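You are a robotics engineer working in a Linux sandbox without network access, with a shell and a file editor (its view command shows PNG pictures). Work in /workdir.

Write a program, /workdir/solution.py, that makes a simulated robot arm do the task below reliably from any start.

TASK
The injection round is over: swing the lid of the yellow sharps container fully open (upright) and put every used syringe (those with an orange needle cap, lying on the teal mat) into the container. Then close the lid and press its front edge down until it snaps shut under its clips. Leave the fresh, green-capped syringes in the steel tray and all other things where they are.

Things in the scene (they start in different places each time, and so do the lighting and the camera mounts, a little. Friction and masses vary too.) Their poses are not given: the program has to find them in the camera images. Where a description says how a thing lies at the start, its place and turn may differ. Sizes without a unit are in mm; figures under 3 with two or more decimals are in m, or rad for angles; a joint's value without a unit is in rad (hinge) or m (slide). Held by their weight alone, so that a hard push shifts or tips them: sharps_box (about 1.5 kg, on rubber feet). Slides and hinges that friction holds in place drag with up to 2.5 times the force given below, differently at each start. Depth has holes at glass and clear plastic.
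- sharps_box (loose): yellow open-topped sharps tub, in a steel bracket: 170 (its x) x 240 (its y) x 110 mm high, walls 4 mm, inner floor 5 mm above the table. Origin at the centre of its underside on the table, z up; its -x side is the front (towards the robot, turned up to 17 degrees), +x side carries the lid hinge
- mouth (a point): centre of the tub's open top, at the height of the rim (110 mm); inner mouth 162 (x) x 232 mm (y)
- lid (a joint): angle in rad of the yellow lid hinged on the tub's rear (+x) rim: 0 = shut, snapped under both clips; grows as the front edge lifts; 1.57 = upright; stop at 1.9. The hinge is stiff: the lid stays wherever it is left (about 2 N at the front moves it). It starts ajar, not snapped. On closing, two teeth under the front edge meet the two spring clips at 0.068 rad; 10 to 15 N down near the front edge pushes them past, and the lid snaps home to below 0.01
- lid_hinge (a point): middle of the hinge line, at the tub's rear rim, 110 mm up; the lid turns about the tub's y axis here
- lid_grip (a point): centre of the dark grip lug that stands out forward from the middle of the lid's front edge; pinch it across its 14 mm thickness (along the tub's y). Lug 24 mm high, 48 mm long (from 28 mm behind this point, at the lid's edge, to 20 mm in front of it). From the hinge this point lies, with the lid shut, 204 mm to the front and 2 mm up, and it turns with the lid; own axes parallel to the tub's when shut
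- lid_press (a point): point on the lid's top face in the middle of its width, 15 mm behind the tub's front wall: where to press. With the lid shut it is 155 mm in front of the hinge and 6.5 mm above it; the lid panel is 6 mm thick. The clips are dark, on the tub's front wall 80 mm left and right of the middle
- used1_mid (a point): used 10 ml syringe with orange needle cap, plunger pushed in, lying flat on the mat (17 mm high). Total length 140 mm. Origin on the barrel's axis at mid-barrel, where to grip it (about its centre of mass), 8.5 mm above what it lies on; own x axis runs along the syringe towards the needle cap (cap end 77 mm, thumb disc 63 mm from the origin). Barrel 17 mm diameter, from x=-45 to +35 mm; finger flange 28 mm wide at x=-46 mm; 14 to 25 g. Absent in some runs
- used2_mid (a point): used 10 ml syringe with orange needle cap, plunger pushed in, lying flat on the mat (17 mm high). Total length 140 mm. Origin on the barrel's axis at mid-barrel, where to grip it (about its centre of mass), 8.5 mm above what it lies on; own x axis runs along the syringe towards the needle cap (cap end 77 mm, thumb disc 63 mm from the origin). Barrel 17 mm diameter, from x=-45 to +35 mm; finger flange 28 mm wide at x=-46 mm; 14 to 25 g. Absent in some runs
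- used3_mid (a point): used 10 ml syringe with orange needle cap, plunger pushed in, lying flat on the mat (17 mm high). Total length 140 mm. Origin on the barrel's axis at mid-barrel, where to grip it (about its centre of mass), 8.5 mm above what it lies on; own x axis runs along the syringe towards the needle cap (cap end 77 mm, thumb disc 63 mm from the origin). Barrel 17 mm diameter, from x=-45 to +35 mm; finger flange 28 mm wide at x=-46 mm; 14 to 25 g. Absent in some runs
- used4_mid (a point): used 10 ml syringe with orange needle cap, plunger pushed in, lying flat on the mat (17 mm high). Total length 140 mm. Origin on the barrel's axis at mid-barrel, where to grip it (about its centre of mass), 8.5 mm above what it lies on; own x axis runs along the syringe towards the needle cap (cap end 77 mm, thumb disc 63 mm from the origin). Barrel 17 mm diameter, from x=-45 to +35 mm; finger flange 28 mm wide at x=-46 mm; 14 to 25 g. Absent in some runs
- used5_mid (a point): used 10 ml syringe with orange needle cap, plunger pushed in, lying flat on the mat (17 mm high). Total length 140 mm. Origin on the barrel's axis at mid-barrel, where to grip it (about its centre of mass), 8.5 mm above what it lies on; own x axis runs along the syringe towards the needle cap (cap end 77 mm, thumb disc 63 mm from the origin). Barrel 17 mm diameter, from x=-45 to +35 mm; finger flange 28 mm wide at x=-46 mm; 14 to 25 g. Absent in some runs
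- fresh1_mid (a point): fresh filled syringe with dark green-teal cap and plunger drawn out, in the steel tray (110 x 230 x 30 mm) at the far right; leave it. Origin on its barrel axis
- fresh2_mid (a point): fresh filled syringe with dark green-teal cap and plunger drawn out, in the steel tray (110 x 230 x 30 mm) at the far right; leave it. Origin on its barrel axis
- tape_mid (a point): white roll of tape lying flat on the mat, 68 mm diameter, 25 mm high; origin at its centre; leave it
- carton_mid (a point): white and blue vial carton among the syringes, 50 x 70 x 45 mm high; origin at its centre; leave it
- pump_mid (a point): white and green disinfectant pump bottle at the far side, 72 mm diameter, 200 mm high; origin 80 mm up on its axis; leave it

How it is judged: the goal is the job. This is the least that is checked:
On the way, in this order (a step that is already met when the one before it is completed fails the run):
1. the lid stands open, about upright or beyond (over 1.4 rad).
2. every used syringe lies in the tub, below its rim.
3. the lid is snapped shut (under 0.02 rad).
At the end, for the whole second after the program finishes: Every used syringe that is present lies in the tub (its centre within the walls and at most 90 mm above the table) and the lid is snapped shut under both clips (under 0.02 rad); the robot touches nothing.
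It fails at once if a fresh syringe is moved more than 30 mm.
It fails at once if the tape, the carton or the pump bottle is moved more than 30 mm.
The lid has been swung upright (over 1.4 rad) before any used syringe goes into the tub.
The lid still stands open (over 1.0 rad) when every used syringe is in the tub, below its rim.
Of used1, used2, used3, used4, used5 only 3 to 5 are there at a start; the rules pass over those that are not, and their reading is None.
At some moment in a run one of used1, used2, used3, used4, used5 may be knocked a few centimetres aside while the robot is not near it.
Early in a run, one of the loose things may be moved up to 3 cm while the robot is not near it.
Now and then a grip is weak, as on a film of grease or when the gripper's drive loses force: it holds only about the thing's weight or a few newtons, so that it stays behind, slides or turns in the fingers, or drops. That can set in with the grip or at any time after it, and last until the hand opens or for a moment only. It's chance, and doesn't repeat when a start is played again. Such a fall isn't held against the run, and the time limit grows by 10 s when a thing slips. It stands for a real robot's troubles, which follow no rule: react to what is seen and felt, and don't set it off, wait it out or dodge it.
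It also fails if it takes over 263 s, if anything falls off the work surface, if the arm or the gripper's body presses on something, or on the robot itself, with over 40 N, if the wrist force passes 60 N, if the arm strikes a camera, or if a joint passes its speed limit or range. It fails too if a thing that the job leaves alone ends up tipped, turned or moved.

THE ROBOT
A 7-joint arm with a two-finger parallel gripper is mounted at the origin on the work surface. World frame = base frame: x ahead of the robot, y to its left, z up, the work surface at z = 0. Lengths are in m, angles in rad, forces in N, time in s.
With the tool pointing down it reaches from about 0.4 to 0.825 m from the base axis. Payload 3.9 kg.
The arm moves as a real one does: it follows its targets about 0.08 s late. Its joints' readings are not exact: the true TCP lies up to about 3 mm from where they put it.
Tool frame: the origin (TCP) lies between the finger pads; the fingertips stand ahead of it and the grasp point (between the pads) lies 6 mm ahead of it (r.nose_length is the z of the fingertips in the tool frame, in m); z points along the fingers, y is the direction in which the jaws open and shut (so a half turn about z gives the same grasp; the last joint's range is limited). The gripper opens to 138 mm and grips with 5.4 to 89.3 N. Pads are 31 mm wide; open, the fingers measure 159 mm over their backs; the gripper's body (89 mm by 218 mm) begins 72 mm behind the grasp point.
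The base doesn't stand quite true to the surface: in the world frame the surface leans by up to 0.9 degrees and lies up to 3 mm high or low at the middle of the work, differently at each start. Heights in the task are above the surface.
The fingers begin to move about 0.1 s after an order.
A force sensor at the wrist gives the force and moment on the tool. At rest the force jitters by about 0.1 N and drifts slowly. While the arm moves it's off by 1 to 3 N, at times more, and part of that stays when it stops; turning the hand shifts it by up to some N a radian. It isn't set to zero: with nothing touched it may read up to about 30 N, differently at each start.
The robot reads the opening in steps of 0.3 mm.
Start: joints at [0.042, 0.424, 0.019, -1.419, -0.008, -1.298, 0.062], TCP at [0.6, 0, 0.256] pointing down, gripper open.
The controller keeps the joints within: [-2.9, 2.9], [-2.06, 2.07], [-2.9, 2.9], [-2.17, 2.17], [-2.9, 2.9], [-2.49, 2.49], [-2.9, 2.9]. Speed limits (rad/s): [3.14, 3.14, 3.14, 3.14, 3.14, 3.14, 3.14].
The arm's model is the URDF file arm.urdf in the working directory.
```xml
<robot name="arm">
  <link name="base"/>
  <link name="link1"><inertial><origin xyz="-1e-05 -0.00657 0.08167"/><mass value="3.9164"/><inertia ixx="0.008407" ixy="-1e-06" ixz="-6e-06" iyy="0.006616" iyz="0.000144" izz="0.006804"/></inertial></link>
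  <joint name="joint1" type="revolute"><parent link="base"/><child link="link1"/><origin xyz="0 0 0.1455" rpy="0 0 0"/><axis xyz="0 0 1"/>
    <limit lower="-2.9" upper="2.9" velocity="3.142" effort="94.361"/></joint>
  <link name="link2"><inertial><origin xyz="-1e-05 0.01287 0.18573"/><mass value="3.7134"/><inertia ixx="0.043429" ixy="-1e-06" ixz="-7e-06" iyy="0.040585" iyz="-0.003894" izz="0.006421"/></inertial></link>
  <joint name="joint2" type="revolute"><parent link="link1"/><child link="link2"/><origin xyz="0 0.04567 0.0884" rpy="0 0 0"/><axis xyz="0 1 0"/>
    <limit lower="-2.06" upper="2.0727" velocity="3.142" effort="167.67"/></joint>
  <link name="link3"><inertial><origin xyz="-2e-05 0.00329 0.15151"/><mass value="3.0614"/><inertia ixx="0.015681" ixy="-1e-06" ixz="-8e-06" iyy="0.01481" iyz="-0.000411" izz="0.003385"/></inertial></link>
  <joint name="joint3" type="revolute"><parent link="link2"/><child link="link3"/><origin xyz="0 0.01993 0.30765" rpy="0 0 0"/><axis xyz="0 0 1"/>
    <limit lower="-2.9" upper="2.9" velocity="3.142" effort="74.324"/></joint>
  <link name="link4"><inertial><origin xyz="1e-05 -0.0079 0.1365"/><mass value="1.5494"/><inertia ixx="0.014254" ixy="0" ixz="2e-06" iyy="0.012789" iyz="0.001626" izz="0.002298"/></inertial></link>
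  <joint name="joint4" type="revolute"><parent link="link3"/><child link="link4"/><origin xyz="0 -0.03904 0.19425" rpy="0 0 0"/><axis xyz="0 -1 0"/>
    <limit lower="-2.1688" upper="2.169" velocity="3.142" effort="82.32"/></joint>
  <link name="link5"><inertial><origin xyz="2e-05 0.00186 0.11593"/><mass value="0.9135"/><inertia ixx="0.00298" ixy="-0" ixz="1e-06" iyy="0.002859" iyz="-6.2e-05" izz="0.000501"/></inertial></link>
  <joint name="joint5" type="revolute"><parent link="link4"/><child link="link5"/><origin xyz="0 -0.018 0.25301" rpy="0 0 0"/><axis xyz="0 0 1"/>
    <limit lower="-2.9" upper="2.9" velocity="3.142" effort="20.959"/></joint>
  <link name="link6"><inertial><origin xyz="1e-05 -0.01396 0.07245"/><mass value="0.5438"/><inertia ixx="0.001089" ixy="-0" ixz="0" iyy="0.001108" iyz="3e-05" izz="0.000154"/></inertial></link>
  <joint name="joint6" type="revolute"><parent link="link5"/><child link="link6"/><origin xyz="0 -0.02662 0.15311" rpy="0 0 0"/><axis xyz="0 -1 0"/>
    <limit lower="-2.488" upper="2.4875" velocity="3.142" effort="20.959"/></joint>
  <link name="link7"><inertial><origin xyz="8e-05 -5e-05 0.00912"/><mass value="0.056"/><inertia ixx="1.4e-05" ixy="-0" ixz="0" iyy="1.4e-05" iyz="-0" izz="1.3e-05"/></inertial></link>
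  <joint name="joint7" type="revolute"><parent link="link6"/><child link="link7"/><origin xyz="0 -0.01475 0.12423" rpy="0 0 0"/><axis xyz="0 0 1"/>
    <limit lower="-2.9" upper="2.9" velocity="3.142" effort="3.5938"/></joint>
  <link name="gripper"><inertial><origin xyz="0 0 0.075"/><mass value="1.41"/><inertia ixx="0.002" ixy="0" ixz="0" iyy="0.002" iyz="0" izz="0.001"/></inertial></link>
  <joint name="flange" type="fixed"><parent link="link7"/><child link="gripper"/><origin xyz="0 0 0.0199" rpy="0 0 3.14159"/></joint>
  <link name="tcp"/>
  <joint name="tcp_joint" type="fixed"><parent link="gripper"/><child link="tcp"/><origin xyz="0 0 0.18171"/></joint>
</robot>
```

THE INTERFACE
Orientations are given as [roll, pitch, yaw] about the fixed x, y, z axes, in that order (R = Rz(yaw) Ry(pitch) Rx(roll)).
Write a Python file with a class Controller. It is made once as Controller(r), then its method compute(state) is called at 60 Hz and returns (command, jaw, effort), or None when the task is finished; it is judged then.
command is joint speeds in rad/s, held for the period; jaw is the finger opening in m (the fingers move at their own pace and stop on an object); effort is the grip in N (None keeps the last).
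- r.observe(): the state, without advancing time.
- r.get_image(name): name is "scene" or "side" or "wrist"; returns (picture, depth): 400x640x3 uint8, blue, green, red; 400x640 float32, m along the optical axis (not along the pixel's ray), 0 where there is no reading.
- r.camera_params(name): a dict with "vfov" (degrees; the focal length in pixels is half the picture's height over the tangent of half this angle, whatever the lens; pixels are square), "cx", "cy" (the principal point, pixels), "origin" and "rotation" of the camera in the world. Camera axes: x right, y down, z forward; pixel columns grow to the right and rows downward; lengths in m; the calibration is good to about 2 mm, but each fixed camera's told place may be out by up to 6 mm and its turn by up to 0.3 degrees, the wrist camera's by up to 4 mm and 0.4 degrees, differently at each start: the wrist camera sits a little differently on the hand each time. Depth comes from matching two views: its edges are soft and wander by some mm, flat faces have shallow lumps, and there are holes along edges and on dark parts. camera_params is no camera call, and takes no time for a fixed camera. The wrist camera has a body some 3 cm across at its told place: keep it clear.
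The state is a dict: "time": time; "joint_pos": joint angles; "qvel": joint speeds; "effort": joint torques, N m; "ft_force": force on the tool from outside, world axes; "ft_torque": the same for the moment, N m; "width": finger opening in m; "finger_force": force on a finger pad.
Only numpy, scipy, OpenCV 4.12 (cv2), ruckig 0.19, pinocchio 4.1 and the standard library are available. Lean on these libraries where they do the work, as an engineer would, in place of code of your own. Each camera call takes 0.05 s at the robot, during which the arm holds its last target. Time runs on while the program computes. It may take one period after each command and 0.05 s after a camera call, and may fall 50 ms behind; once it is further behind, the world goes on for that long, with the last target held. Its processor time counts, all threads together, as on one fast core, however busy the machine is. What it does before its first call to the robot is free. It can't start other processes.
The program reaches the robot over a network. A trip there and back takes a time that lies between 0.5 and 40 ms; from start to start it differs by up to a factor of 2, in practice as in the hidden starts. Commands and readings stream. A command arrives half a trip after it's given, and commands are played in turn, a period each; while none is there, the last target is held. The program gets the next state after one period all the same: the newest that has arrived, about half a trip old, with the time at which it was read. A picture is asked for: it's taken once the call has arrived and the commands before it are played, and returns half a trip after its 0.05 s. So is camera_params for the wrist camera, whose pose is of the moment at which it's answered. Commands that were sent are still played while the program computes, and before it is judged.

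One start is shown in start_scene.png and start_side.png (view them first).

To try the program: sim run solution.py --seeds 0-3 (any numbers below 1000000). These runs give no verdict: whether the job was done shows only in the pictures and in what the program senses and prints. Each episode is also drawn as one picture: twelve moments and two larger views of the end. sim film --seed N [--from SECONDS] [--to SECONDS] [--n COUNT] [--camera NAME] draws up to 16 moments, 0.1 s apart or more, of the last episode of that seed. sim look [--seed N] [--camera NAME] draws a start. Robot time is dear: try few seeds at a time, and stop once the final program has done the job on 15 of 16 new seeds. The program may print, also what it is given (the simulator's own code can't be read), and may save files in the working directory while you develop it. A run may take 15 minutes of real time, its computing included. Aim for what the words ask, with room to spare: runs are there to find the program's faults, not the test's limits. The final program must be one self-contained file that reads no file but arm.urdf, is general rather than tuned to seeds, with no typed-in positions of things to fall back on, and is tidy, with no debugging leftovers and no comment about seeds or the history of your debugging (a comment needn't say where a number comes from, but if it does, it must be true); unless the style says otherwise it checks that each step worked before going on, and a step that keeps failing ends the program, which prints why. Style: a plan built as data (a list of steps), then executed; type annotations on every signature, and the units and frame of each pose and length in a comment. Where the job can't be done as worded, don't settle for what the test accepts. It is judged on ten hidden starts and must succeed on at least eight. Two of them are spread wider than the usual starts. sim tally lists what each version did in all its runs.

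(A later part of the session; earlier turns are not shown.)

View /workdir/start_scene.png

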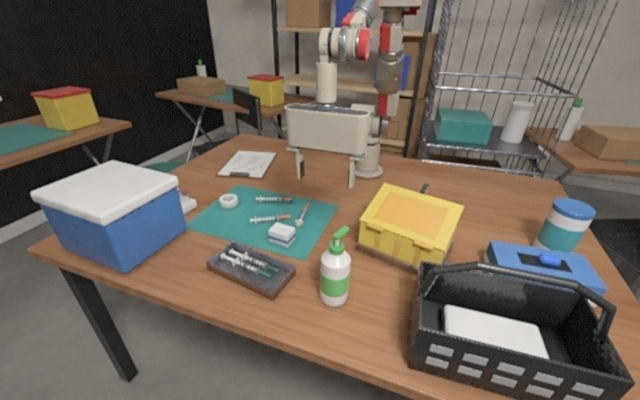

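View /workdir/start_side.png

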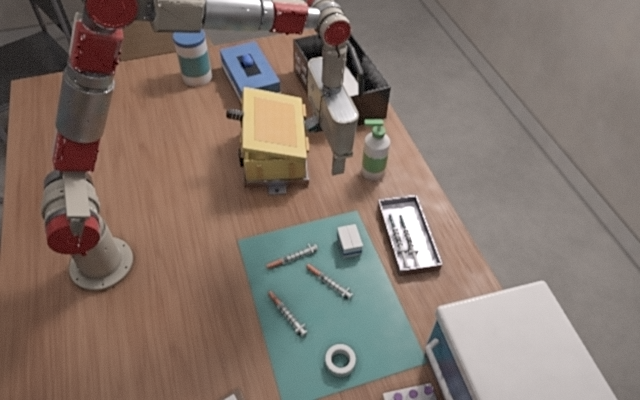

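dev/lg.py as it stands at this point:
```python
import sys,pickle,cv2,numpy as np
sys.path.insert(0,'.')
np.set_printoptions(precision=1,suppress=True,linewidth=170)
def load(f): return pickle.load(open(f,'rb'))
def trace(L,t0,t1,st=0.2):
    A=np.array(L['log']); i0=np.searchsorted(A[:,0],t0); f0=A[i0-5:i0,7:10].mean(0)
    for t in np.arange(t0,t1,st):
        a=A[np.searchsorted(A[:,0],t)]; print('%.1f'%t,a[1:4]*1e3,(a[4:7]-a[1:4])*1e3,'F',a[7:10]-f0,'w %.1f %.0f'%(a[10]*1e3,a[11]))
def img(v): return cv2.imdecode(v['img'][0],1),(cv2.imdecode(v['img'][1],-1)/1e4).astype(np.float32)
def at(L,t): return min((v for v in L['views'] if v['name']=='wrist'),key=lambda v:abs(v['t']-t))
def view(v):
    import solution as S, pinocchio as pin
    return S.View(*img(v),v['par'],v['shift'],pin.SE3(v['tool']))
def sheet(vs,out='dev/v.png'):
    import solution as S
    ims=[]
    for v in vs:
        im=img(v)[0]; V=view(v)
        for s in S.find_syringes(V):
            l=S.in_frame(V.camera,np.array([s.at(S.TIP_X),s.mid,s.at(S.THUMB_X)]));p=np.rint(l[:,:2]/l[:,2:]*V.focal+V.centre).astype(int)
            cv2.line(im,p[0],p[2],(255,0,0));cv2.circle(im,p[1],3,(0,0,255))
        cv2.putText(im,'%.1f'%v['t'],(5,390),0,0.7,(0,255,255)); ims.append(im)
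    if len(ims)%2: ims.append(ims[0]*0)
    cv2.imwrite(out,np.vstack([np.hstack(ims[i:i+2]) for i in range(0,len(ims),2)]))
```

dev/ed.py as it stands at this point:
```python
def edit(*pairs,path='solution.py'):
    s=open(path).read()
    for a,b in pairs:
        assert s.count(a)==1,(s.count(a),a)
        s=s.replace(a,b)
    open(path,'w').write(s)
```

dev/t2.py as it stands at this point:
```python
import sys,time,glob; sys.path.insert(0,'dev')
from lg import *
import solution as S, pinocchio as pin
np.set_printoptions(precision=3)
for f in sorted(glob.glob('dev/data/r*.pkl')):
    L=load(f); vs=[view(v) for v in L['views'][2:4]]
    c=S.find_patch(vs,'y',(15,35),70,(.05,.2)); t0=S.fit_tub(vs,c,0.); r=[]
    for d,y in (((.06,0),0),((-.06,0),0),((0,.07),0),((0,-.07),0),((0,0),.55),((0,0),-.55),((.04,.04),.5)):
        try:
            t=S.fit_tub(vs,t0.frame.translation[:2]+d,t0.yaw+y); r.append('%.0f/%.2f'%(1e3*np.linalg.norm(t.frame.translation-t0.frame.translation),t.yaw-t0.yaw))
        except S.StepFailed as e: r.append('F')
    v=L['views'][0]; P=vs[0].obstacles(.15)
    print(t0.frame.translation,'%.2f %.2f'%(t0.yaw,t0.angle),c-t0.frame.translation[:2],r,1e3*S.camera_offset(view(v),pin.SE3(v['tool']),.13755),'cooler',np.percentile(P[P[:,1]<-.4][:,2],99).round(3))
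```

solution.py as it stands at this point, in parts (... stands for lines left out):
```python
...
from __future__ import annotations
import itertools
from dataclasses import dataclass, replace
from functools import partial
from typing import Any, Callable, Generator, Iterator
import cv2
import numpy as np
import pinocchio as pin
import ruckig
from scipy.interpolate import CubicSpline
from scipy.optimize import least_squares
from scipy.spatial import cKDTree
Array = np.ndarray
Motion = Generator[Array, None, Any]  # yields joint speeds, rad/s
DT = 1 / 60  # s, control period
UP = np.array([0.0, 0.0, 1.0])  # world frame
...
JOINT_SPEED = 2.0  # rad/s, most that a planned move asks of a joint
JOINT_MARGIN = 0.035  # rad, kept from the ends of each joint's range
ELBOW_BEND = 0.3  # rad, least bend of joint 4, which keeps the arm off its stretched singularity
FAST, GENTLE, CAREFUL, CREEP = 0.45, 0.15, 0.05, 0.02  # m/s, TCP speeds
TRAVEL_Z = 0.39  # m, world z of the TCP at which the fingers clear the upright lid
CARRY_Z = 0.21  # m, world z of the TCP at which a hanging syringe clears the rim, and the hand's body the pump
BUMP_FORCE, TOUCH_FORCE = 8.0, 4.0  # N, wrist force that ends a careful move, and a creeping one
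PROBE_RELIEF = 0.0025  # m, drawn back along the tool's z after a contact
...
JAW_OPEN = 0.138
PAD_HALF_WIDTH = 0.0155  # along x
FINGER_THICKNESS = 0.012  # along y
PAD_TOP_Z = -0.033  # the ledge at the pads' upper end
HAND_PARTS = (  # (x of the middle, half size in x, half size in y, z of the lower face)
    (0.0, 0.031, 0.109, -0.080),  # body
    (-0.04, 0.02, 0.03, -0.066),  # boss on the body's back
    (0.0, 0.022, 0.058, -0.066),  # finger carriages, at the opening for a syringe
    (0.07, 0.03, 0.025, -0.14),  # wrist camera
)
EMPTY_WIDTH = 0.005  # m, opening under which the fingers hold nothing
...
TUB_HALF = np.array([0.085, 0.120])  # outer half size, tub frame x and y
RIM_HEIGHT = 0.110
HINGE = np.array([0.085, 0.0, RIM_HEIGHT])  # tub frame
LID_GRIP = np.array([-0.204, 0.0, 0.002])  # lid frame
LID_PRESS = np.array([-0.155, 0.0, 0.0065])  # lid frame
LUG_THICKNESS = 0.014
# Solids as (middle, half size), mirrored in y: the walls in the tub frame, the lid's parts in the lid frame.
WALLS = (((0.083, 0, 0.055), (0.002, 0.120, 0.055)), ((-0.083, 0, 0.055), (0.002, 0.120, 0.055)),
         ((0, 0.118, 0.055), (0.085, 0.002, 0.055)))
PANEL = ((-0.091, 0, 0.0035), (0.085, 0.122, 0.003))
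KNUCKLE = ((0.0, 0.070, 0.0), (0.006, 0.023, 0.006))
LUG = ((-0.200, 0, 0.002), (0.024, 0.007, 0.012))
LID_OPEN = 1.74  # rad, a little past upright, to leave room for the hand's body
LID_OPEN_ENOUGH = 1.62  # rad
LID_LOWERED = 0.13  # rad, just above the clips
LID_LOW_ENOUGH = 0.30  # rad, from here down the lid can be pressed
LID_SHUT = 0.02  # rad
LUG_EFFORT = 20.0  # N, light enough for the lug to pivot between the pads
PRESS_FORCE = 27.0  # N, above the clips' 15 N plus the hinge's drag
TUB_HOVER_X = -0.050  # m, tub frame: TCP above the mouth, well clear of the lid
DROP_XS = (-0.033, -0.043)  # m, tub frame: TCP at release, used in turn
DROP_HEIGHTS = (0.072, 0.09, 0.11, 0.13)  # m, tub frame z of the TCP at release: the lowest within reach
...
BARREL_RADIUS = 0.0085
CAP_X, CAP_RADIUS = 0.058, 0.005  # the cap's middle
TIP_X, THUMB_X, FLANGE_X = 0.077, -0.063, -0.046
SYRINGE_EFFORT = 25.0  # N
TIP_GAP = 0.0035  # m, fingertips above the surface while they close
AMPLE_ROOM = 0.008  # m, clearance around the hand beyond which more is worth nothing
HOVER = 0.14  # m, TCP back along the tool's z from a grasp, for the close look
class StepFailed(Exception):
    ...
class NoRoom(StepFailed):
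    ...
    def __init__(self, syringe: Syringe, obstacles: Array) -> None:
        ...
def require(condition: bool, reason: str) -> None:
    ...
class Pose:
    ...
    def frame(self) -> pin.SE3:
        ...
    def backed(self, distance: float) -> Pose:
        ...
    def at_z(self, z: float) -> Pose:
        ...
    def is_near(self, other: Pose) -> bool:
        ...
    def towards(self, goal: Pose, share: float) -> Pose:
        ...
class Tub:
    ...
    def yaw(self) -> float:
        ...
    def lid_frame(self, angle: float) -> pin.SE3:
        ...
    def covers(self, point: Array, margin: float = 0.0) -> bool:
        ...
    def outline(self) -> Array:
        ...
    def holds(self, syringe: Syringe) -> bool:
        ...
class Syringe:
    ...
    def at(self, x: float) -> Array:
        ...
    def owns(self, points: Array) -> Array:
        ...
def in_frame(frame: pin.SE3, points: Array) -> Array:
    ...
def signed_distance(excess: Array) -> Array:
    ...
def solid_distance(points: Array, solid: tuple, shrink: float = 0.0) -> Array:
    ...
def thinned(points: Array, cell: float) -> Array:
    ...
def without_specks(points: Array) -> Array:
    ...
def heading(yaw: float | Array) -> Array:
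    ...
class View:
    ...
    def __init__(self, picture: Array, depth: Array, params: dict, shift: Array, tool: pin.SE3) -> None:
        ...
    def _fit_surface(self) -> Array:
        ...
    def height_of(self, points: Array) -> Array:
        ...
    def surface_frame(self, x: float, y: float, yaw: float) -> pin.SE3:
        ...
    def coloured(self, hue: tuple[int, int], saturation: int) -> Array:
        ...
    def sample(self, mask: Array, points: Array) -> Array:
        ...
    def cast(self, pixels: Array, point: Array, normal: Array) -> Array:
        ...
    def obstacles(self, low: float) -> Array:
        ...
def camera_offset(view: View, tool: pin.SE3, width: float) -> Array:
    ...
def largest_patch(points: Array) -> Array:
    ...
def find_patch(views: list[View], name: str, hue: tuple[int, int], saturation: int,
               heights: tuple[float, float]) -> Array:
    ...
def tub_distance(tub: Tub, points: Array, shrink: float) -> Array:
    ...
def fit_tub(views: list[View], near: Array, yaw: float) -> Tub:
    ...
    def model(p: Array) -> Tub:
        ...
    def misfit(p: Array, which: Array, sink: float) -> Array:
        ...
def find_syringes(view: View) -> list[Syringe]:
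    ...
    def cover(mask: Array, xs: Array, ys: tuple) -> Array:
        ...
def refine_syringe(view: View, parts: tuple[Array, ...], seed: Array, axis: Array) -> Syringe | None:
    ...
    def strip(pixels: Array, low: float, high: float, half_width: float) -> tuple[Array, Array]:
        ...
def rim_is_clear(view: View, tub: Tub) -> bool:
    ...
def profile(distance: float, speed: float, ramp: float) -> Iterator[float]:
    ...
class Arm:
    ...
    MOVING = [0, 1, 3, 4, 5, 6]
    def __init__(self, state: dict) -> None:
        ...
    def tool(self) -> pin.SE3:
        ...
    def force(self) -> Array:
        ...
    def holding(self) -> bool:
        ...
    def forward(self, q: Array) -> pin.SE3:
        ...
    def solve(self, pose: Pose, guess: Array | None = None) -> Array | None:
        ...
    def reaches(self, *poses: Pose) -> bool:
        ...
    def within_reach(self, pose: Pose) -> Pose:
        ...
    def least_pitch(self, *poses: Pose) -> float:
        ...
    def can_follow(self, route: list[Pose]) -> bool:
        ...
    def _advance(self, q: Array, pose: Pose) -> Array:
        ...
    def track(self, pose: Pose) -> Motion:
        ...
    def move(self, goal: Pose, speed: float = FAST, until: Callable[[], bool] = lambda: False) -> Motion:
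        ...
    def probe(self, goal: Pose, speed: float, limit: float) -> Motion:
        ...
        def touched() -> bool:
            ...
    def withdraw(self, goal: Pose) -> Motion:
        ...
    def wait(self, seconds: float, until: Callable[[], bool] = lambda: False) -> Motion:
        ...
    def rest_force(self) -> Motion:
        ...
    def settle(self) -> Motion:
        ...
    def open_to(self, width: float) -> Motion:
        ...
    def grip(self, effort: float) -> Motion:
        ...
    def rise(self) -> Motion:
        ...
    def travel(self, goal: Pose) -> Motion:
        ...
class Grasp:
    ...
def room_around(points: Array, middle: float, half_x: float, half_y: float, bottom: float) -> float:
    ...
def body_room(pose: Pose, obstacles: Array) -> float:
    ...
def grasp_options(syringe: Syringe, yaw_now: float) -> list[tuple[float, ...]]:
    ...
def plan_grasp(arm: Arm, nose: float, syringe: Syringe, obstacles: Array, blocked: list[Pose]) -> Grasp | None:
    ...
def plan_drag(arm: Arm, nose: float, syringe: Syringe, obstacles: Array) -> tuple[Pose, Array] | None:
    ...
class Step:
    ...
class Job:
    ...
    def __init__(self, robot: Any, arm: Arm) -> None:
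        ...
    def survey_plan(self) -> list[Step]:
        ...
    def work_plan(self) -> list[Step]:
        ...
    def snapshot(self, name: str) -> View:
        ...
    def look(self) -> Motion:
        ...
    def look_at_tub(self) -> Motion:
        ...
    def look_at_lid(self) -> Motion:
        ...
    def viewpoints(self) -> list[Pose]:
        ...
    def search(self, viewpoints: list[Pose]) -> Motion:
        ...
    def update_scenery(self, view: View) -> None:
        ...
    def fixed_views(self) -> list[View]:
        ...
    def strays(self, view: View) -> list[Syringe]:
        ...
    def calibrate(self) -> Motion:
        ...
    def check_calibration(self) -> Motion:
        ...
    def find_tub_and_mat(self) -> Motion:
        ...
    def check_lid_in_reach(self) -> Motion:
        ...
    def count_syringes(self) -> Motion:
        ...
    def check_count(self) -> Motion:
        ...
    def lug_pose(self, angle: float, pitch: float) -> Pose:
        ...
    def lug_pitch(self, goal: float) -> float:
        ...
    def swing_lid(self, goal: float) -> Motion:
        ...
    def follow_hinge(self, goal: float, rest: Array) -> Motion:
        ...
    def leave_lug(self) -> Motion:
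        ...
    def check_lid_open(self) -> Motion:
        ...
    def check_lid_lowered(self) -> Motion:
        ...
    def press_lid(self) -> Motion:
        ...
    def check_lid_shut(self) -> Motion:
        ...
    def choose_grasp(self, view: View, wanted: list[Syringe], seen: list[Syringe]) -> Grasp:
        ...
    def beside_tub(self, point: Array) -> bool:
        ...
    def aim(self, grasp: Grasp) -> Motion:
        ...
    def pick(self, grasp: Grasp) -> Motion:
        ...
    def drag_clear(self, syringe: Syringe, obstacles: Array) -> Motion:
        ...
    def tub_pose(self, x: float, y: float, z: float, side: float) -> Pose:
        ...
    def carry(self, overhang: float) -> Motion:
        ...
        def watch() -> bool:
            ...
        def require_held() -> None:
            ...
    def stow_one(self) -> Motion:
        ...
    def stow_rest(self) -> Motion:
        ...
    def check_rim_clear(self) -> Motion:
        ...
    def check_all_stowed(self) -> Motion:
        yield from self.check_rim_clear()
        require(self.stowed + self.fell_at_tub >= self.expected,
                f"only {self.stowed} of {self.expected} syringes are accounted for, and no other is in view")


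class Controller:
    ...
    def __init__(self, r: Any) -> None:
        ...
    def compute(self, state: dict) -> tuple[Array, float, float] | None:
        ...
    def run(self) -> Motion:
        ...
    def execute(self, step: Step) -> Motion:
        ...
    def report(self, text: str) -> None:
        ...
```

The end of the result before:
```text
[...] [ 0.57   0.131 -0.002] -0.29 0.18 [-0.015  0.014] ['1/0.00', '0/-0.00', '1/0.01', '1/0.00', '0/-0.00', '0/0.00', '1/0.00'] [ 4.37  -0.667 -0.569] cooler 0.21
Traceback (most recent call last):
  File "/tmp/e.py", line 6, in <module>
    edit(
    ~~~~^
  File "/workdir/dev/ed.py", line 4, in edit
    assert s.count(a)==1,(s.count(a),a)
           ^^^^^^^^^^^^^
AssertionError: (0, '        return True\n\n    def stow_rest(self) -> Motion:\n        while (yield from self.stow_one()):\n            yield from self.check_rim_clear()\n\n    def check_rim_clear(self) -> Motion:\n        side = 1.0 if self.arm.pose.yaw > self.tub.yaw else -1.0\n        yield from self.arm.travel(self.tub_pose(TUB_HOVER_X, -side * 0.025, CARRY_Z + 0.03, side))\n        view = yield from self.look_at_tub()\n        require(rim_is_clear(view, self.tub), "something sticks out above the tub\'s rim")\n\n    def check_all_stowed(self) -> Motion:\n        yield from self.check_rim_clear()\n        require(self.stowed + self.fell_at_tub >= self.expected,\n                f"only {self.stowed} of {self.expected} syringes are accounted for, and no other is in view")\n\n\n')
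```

```bash
cd /workdir; sed -i '/^("CARRY_Z + 0.03, side"/d' /tmp/e.py; sed -i 's/f"only {self.stowed} of {self.expected} syringes are accounted for, and no other is in view"/f"only {self.stowed} of {self.expected} syringes are accounted for")#X/; s/)#X)/)/' /tmp/e.py; python /tmp/e.py; awk 'length>120{print FNR": "$0}' solution.py; cat > dev/t3.py <<'E'
import sys,time,glob; sys.path.insert(0,'dev')
from lg import *
import solution as S, pinocchio as pin
np.set_printoptions(precision=3)
for f in sorted(glob.glob('dev/data/r*.pkl')):
    L=load(f); vs=[view(v) for v in L['views'][2:4]]
    t0=S.fit_tub(vs,S.find_patch(vs,'y',(15,35),70,(.05,.2)),0.)
    P=np.vstack([S.without_specks(v.obstacles(.115)) for v in vs]); P=P[(S.tub_distance(t0,P,0)>.03)&(P[:,0]>.6)&(P[:,2]<.3)]
    d=S.solid_distance(S.in_frame(t0.lid_frame(1.74),P),S.PANEL); v=L['views'][0]
    print(t0.frame.translation,'%.2f'%t0.yaw,d.min().round(3),P[d.argmin()],1e3*S.camera_offset(view(v),pin.SE3(v['tool']),.13755))
E
OMP_NUM_THREADS=1 python dev/t3.py
```

```text
699:                 if any(pose.is_near(bad) for bad in blocked) or not arm.reaches(pose.backed(-0.004), pose.backed(HOVER)):
[ 0.567  0.179 -0.003] 0.17 0.034 [0.727 0.092 0.195] [ 0.993 -1.068  1.718]
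[ 0.612  0.165 -0.004] 0.17 0.015 [0.752 0.079 0.198] [1.987 1.852 1.921]
[0.574 0.155 0.004] 0.09 0.052 [0.709 0.295 0.123] [ 1.44  -0.727  2.984]
[0.514 0.267 0.007] -0.17 0.07 [0.697 0.379 0.129] [1.57  1.776 1.456]
[ 0.567  0.178 -0.003] 0.17 0.027 [0.72  0.074 0.186] [ 0.993 -1.068  1.718]
[0.567 0.125 0.002] -0.23 0.076 [0.712 0.293 0.126] [ 3.384  3.116 -1.153]
[ 0.546  0.211 -0.005] -0.20 0.034 [0.696 0.308 0.124] [0.095 0.964 2.51 ]
[ 0.57   0.131 -0.002] -0.29 0.064 [0.706 0.285 0.116] [ 4.37  -0.667 -0.569]
```

```bash
cd /workdir; cat > /tmp/e.py <<'E'
import sys; sys.path.insert(0,'dev')
from ed import edit
edit(("LID_OPEN = 1.74","LID_OPEN = 1.70"),("LID_OPEN_ENOUGH = 1.62","LID_OPEN_ENOUGH = 1.61"),
("                if any(pose.is_near(bad) for bad in blocked) or not arm.reaches(pose.backed(-0.004), pose.backed(HOVER)):",
"                if any(map(pose.is_near, blocked)) or not arm.reaches(pose.backed(-0.004), pose.backed(HOVER)):"))
E
python /tmp/e.py; cat > dev/inject2.py <<'E'

_rng = [None]; _todo = dict(place=True, up=True, down=True)
_carry = Job.carry
def _carry2(self, overhang):
    if _todo.pop('place', 0):
        a = self.arm; p = Pose(self.tub.frame.act(np.array([0.0, -0.152, 0.135])), self.tub.yaw + (np.pi if a.pose.yaw > 1.5 else 0) * 0)
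        yield from a.rise(); p = replace(p, roll=0.0); q = replace(p, pos=p.pos + [0, -0.0, 0])
        low = Pose(self.tub.frame.act(np.array([0.0, -0.152, 0.05])), self.tub.yaw, 0.0, 0.25)
        yield from a.travel(low.backed(0.12)); yield from a.probe(low, CAREFUL, 8); yield from a.open_to(0.03); yield from a.wait(0.5); yield from a.move(low.backed(0.12))
        raise StepFailed('INJECT placed by wall')
    yield from _carry(self, overhang)
Job.carry = _carry2
_c2 = Controller.compute; _hold = [0]
def _compute2(self, st):
    if _rng[0] is None: _rng[0] = np.random.default_rng(int(abs(st['ft_force'][0]) * 1e5)).uniform(0.6, 1.4, 2)
    out = _c2(self, st)
    if out is None: return None
    a = self.arm
    if a.holding and a.effort == LUG_EFFORT and a.state['finger_force'] > 5:
        key = 'down' if self.job.stowed else 'up'
        if abs(self.job.tub.angle - _rng[0][key == 'up'].item()) < 0.02 if 0 else abs(self.job.tub.angle - _rng[0][int(key == 'up')]) < 0.02:
            if _todo.pop(key, 0): _hold[0] = 25; print(_t(a), 'INJECT lug', key, self.job.tub.angle)
    if _hold[0]:
        _hold[0] -= 1; return out[0], 0.019, out[2]
    return out
Controller.compute = _compute2
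E
rm dev/data/r213*; cat solution.py dev/hooks.py dev/inject2.py > dev/dbg.py; time sim run dev/dbg.py --seeds 13-15
```

```text
seed 13: ran (188.44 s, 6.47 s of it while the program computed)
  peaks (forces smoothed over 0.04 s; joint_speed as a share of its limit): {'wrist_N': 26.23, 'joint_speed': 0.64}
  printed:
    shift [ 0.0009 -0.0013  0.0028]
    [   0.8 s] calibrate the wrist camera: ok
    [   3.1 s] find the container and the mat: ok
    [   5.5 s] count the used syringes: ok
          9.0 tub [0.5784 0.208  0.0003] -0.146 lid 0.106
         12.8 grip 0.013886 19.999673247548486
         14.9 INJECT lug up 1.0019950523617773
    [  16.8 s] open the lid: try 1 failed: the lug slipped out of the fingers
         17.8 tub [ 0.5757  0.206  -0.0006] -0.148 lid 1.018
         19.7 tub [ 0.5754  0.2059 -0.0004] -0.148 lid 1.022
         23.1 grip 0.013886 20.000117551535368
         27.7 tub [ 0.5781  0.2056 -0.0008] -0.150 lid 1.666
    [  27.7 s] open the lid: ok
         33.3 grasp [ 0.4204 -0.1524  0.0215] -1.43 0.00 0.00 open 0.041 score 0.0080 True
         38.4 grip 0.016506000000000003 24.997085630893707
    [  48.5 s] stow syringe 1 of 3: try 1 failed: INJECT placed by wall
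         54.3 grasp [ 0.5419 -0.2293  0.0192] -0.35 0.00 0.00 open 0.041 score 0.0080 True
         59.3 grip 0.016506000000000003 24.953648149967194
         65.1 tub [ 0.5758  0.2069 -0.0009] -0.145 lid 1.671
         71.9 tub [ 0.5758  0.207  -0.0007] -0.144 lid 1.673
    [  71.9 s] stow syringe 1 of 3: ok
         79.8 grasp [ 0.551  -0.0183  0.0216] 0.07 0.00 0.16 open 0.041 score 0.0040 True
         84.7 grip 0.016506000000000003 24.970117807388306
         91.1 tub [ 0.5773  0.2097 -0.0006] -0.143 lid 1.671
         97.6 tub [ 0.5774  0.2097 -0.0003] -0.143 lid 1.672
    [  97.6 s] stow syringe 2 of 3: ok
        109.5 touch 4.0 above goal 0.0088
        112.9 dragged [0.5546 0.0639 0.0053]
    [ 112.9 s] stow syringe 3 of 3: try 1 failed: the hand has no room, or no reach, to grip the syringe at [0.555 0.064 0.005]
        120.1 grasp [0.5505 0.0189 0.0211] -0.14 0.00 0.24 open 0.023 score -0.0036 True
        125.2 grip 0.016506000000000003 25.001380741596222
        131.6 tub [ 0.5771  0.2095 -0.0007] -0.143 lid 1.672
        138.0 tub [ 0.5773  0.2095 -0.0005] -0.143 lid 1.671
    [ 138.0 s] stow syringe 3 of 3: ok
        154.8 tub [ 0.5771  0.2095 -0.0007] -0.144 lid 1.671
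    [ 154.8 s] stow any that is left: ok
        158.2 tub [ 0.5785  0.2053 -0.0008] -0.149 lid 1.665
        162.2 grip 0.013886 19.99987426210815
        163.3 INJECT lug down 1.3191044354707633
    [ 165.1 s] lower the lid: try 1 failed: the lug slipped out of the fingers
        166.1 tub [ 0.5781  0.2056 -0.0005] -0.145 lid 1.321
        167.9 tub [ 0.5787  0.2051 -0.0005] -0.148 lid 1.318
        171.3 grip 0.013886 19.99994239769876
        177.0 tub [0.5798 0.2069 0.0003] -0.153 lid 0.153
    [ 177.0 s] lower the lid: ok
        186.4 tub [0.5804 0.2053 0.0004] -0.148 lid -0.004
    [ 186.4 s] press the lid shut: ok
    [ 186.4 s] done: no used syringe is left out, and the lid is shut (-0.004 rad)
    saved dev/data/r22114_1135.pkl
seed 14: ran (233.12 s, 11.57 s of it while the program computed)
  peaks (forces smoothed over 0.04 s; joint_speed as a share of its limit): {'wrist_N': 26.97, 'joint_speed': 0.65}
  printed:
    shift [ 0.0028 -0.0005  0.0015]
    [   0.8 s] calibrate the wrist camera: ok
    [   3.0 s] find the container and the mat: ok
    [   5.7 s] count the used syringes: ok
          8.7 tub [ 0.5291  0.1616 -0.0027] 0.216 lid 0.314
         12.3 grip 0.013886 19.99962079586112
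         14.4 INJECT lug up 1.2094010681210348
    [  16.2 s] open the lid: try 1 failed: the lug slipped out of the fingers
         17.3 tub [ 0.5264  0.1611 -0.0034] 0.220 lid 1.230
         18.6 tub [ 0.526   0.161  -0.0032] 0.221 lid 1.235
         22.0 grip 0.013886 19.999692409728596
         26.1 tub [ 0.526   0.1612 -0.0033] 0.222 lid 1.687
    [  26.1 s] open the lid: ok
         31.2 grasp [ 0.4391 -0.1272  0.0191] -1.12 0.00 0.00 open 0.041 score 0.0080 True
         36.6 grip 0.016506000000000003 24.914176762104034
    [  38.5 s] stow syringe 1 of 3: try 1 failed: the syringe stayed behind
         43.7 grasp [ 0.4374 -0.1275  0.0191] -1.09 0.00 0.00 open 0.041 score 0.0080 True
         48.8 grip 0.016506000000000003 24.980424642562866
    [  59.0 s] stow syringe 1 of 3: try 2 failed: INJECT placed by wall
         65.2 grasp [ 0.5274 -0.1583  0.02  ] 1.40 0.00 0.00 open 0.041 score 0.0080 True
         70.7 grip 0.016506000000000003 24.97542053461075
         76.2 tub [ 0.5241  0.1621 -0.0036] 0.226 lid 1.689
         83.6 tub [ 0.5238  0.1613 -0.0034] 0.225 lid 1.692
    [  83.6 s] stow syringe 1 of 3: ok
         90.4 grasp [ 0.6023 -0.1038  0.0209] -1.48 0.00 0.00 open 0.041 score 0.0080 True
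         95.7 grip 0.016506000000000003 24.977661073207855
    [  97.6 s] stow syringe 2 of 3: try 1 failed: the syringe stayed behind
        104.3 grasp [ 0.5985 -0.104   0.0209] -1.49 0.00 0.00 open 0.041 score 0.0080 True
        109.4 grip 0.016506000000000003 24.99777764081955
        114.6 tub [ 0.5273  0.1592 -0.0031] 0.222 lid 1.692
        120.9 tub [ 0.5277  0.1604 -0.0016] 0.221 lid 1.698
    [ 120.9 s] stow syringe 2 of 3: ok
        133.2 touch 4.0 above goal 0.0071
        136.6 dragged [0.5544 0.0276 0.0063]
    [ 136.6 s] stow syringe 3 of 3: try 1 failed: the hand has no room, or no reach, to grip the syringe at [0.554 0.028 0.006]
        148.5 touch 4.0 above goal 0.0112
        151.9 dragged [0.5572 0.0114 0.0043]
    [ 151.9 s] stow syringe 3 of 3: try 2 failed: the hand has no room, or no reach, to grip the syringe at [0.557 0.011 0.004]
        158.8 grasp [ 0.5659 -0.0045  0.0202] -0.05 0.00 0.24 open 0.023 score -0.0043 True
        163.9 grip 0.016506000000000003 25.00119835138321
        170.8 tub [ 0.5265  0.1597 -0.0037] 0.225 lid 1.691
        179.2 tub [ 0.527   0.1611 -0.0027] 0.224 lid 1.695
    [ 179.2 s] stow syringe 3 of 3: ok
        184.7 dragged [ 0.6297 -0.6647  0.0455]
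    [ 184.7 s] stow any that is left: try 1 failed: the hand has no room, or no reach, to grip the syringe at [ 0.63  -0.665  0.045]
        199.7 tub [ 0.5267  0.161  -0.0033] 0.224 lid 1.691
    [ 199.7 s] stow any that is left: ok
        202.9 tub [ 0.5261  0.1614 -0.0034] 0.222 lid 1.687
        206.3 grip 0.013886 19.999875374454632
        208.3 INJECT lug down 0.8490866088665776
    [ 210.1 s] lower the lid: try 1 failed: the lug slipped out of the fingers
        211.1 tub [ 0.5263  0.1623 -0.0029] 0.222 lid 0.858
        213.8 tub [ 0.5267  0.1625 -0.0031] 0.221 lid 0.855
        217.2 grip 0.013886 20.000034130644053
        222.1 tub [ 0.5284  0.1634 -0.0027] 0.215 lid 0.133
    [ 222.1 s] lower the lid: ok
        231.1 tub [ 0.5282  0.1632 -0.0028] 0.227 lid -0.001
    [ 231.1 s] press the lid shut: ok
    [ 231.1 s] done: no used syringe is left out, and the lid is shut (-0.001 rad)
    saved dev/data/r22173_2741.pkl
seed 15: ran (188.48 s, 6.49 s of it while the program computed)
  peaks (forces smoothed over 0.04 s; joint_speed as a share of its limit): {'wrist_N': 26.68, 'joint_speed': 0.64}
  printed:
    shift [0.0006 0.0042 0.0035]
    [   0.8 s] calibrate the wrist camera: ok
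    [   3.0 s] find the container and the mat: ok
    [   5.6 s] count the used syringes: ok
          9.5 tub [ 0.496   0.309  -0.0013] -0.268 lid 0.289
         13.1 grip 0.013886 19.99999928942998
         14.3 INJECT lug up 0.6930385775819552
    [  16.1 s] open the lid: try 1 failed: the lug slipped out of the fingers
         17.1 tub [ 0.4932  0.3105 -0.001 ] -0.267 lid 0.719
         19.8 tub [ 0.4935  0.308  -0.0012] -0.268 lid 0.719
         23.1 grip 0.013886 19.99990095731846
         28.2 tub [ 0.4918  0.3074 -0.0004] -0.267 lid 1.699
    [  28.2 s] open the lid: ok
         33.7 grasp [ 0.4175 -0.1814  0.0159] 1.13 0.00 0.00 open 0.041 score 0.0080 True
         38.5 grip 0.016506000000000003 24.929532408714294
    [  49.0 s] stow syringe 1 of 3: try 1 failed: INJECT placed by wall
         55.8 grasp [ 0.5712 -0.3202  0.014 ] 0.06 0.00 0.00 open 0.041 score 0.0080 True
         61.4 grip 0.016506000000000003 24.999448657035828
         67.3 tub [ 0.4925  0.3067 -0.001 ] -0.264 lid 1.704
         73.9 tub [ 0.4926  0.3064 -0.0002] -0.265 lid 1.707
    [  73.9 s] stow syringe 1 of 3: ok
         80.7 grasp [ 0.6249 -0.1667  0.015 ] -0.65 0.00 0.00 open 0.041 score 0.0073 True
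         85.5 grip 0.016506000000000003 24.916316270828247
         91.7 tub [ 0.4948  0.3081 -0.001 ] -0.266 lid 1.704
         98.0 tub [ 0.4952  0.3083 -0.001 ] -0.267 lid 1.705
    [  98.0 s] stow syringe 2 of 3: ok
        110.8 touch 4.0 above goal 0.0076
        113.9 dragged [0.4467 0.1731 0.0057]
    [ 113.9 s] stow syringe 3 of 3: try 1 failed: the hand has no room, or no reach, to grip the syringe at [0.447 0.173 0.006]
        121.4 grasp [0.4337 0.1433 0.0201] -0.25 0.00 0.24 open 0.023 score -0.0050 True
        126.5 grip 0.016506000000000003 24.95077282190323
        132.9 tub [ 0.4923  0.3061 -0.0008] -0.266 lid 1.707
        139.2 tub [ 0.4922  0.3065 -0.001 ] -0.265 lid 1.704
    [ 139.2 s] stow syringe 3 of 3: ok
        155.7 tub [ 0.4922  0.3065 -0.0013] -0.265 lid 1.703
    [ 155.7 s] stow any that is left: ok
        158.9 tub [ 0.4917  0.3074 -0.0005] -0.266 lid 1.699
        162.4 grip 0.013886 19.999711563141318
        164.8 INJECT lug down 0.6946969911141609
        169.0 tub [ 0.4975  0.3089 -0.0013] -0.272 lid 0.363
    [ 169.0 s] lower the lid: try 1 failed: the lid still stands at 0.36 rad
        170.2 tub [ 0.4967  0.3081 -0.0013] -0.268 lid 0.362
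        173.6 grip 0.013886 19.999828865693416
        177.5 tub [ 0.4986  0.3074 -0.0012] -0.275 lid 0.133
    [ 177.5 s] lower the lid: ok
        186.5 tub [ 0.4971  0.309  -0.0014] -0.264 lid 0.004
    [ 186.5 s] press the lid shut: ok
    [ 186.5 s] done: no used syringe is left out, and the lid is shut (0.004 rad)
    saved dev/data/r22131_919.pkl
seed 13 drawn, picture: /workdir/pics/film_19_13.png
seed 14 drawn, picture: /workdir/pics/film_19_14.png
seed 15 drawn, picture: /workdir/pics/film_19_15.png
3 run

real	4m42.472s
user	0m0.031s
sys	0m0.000s
```

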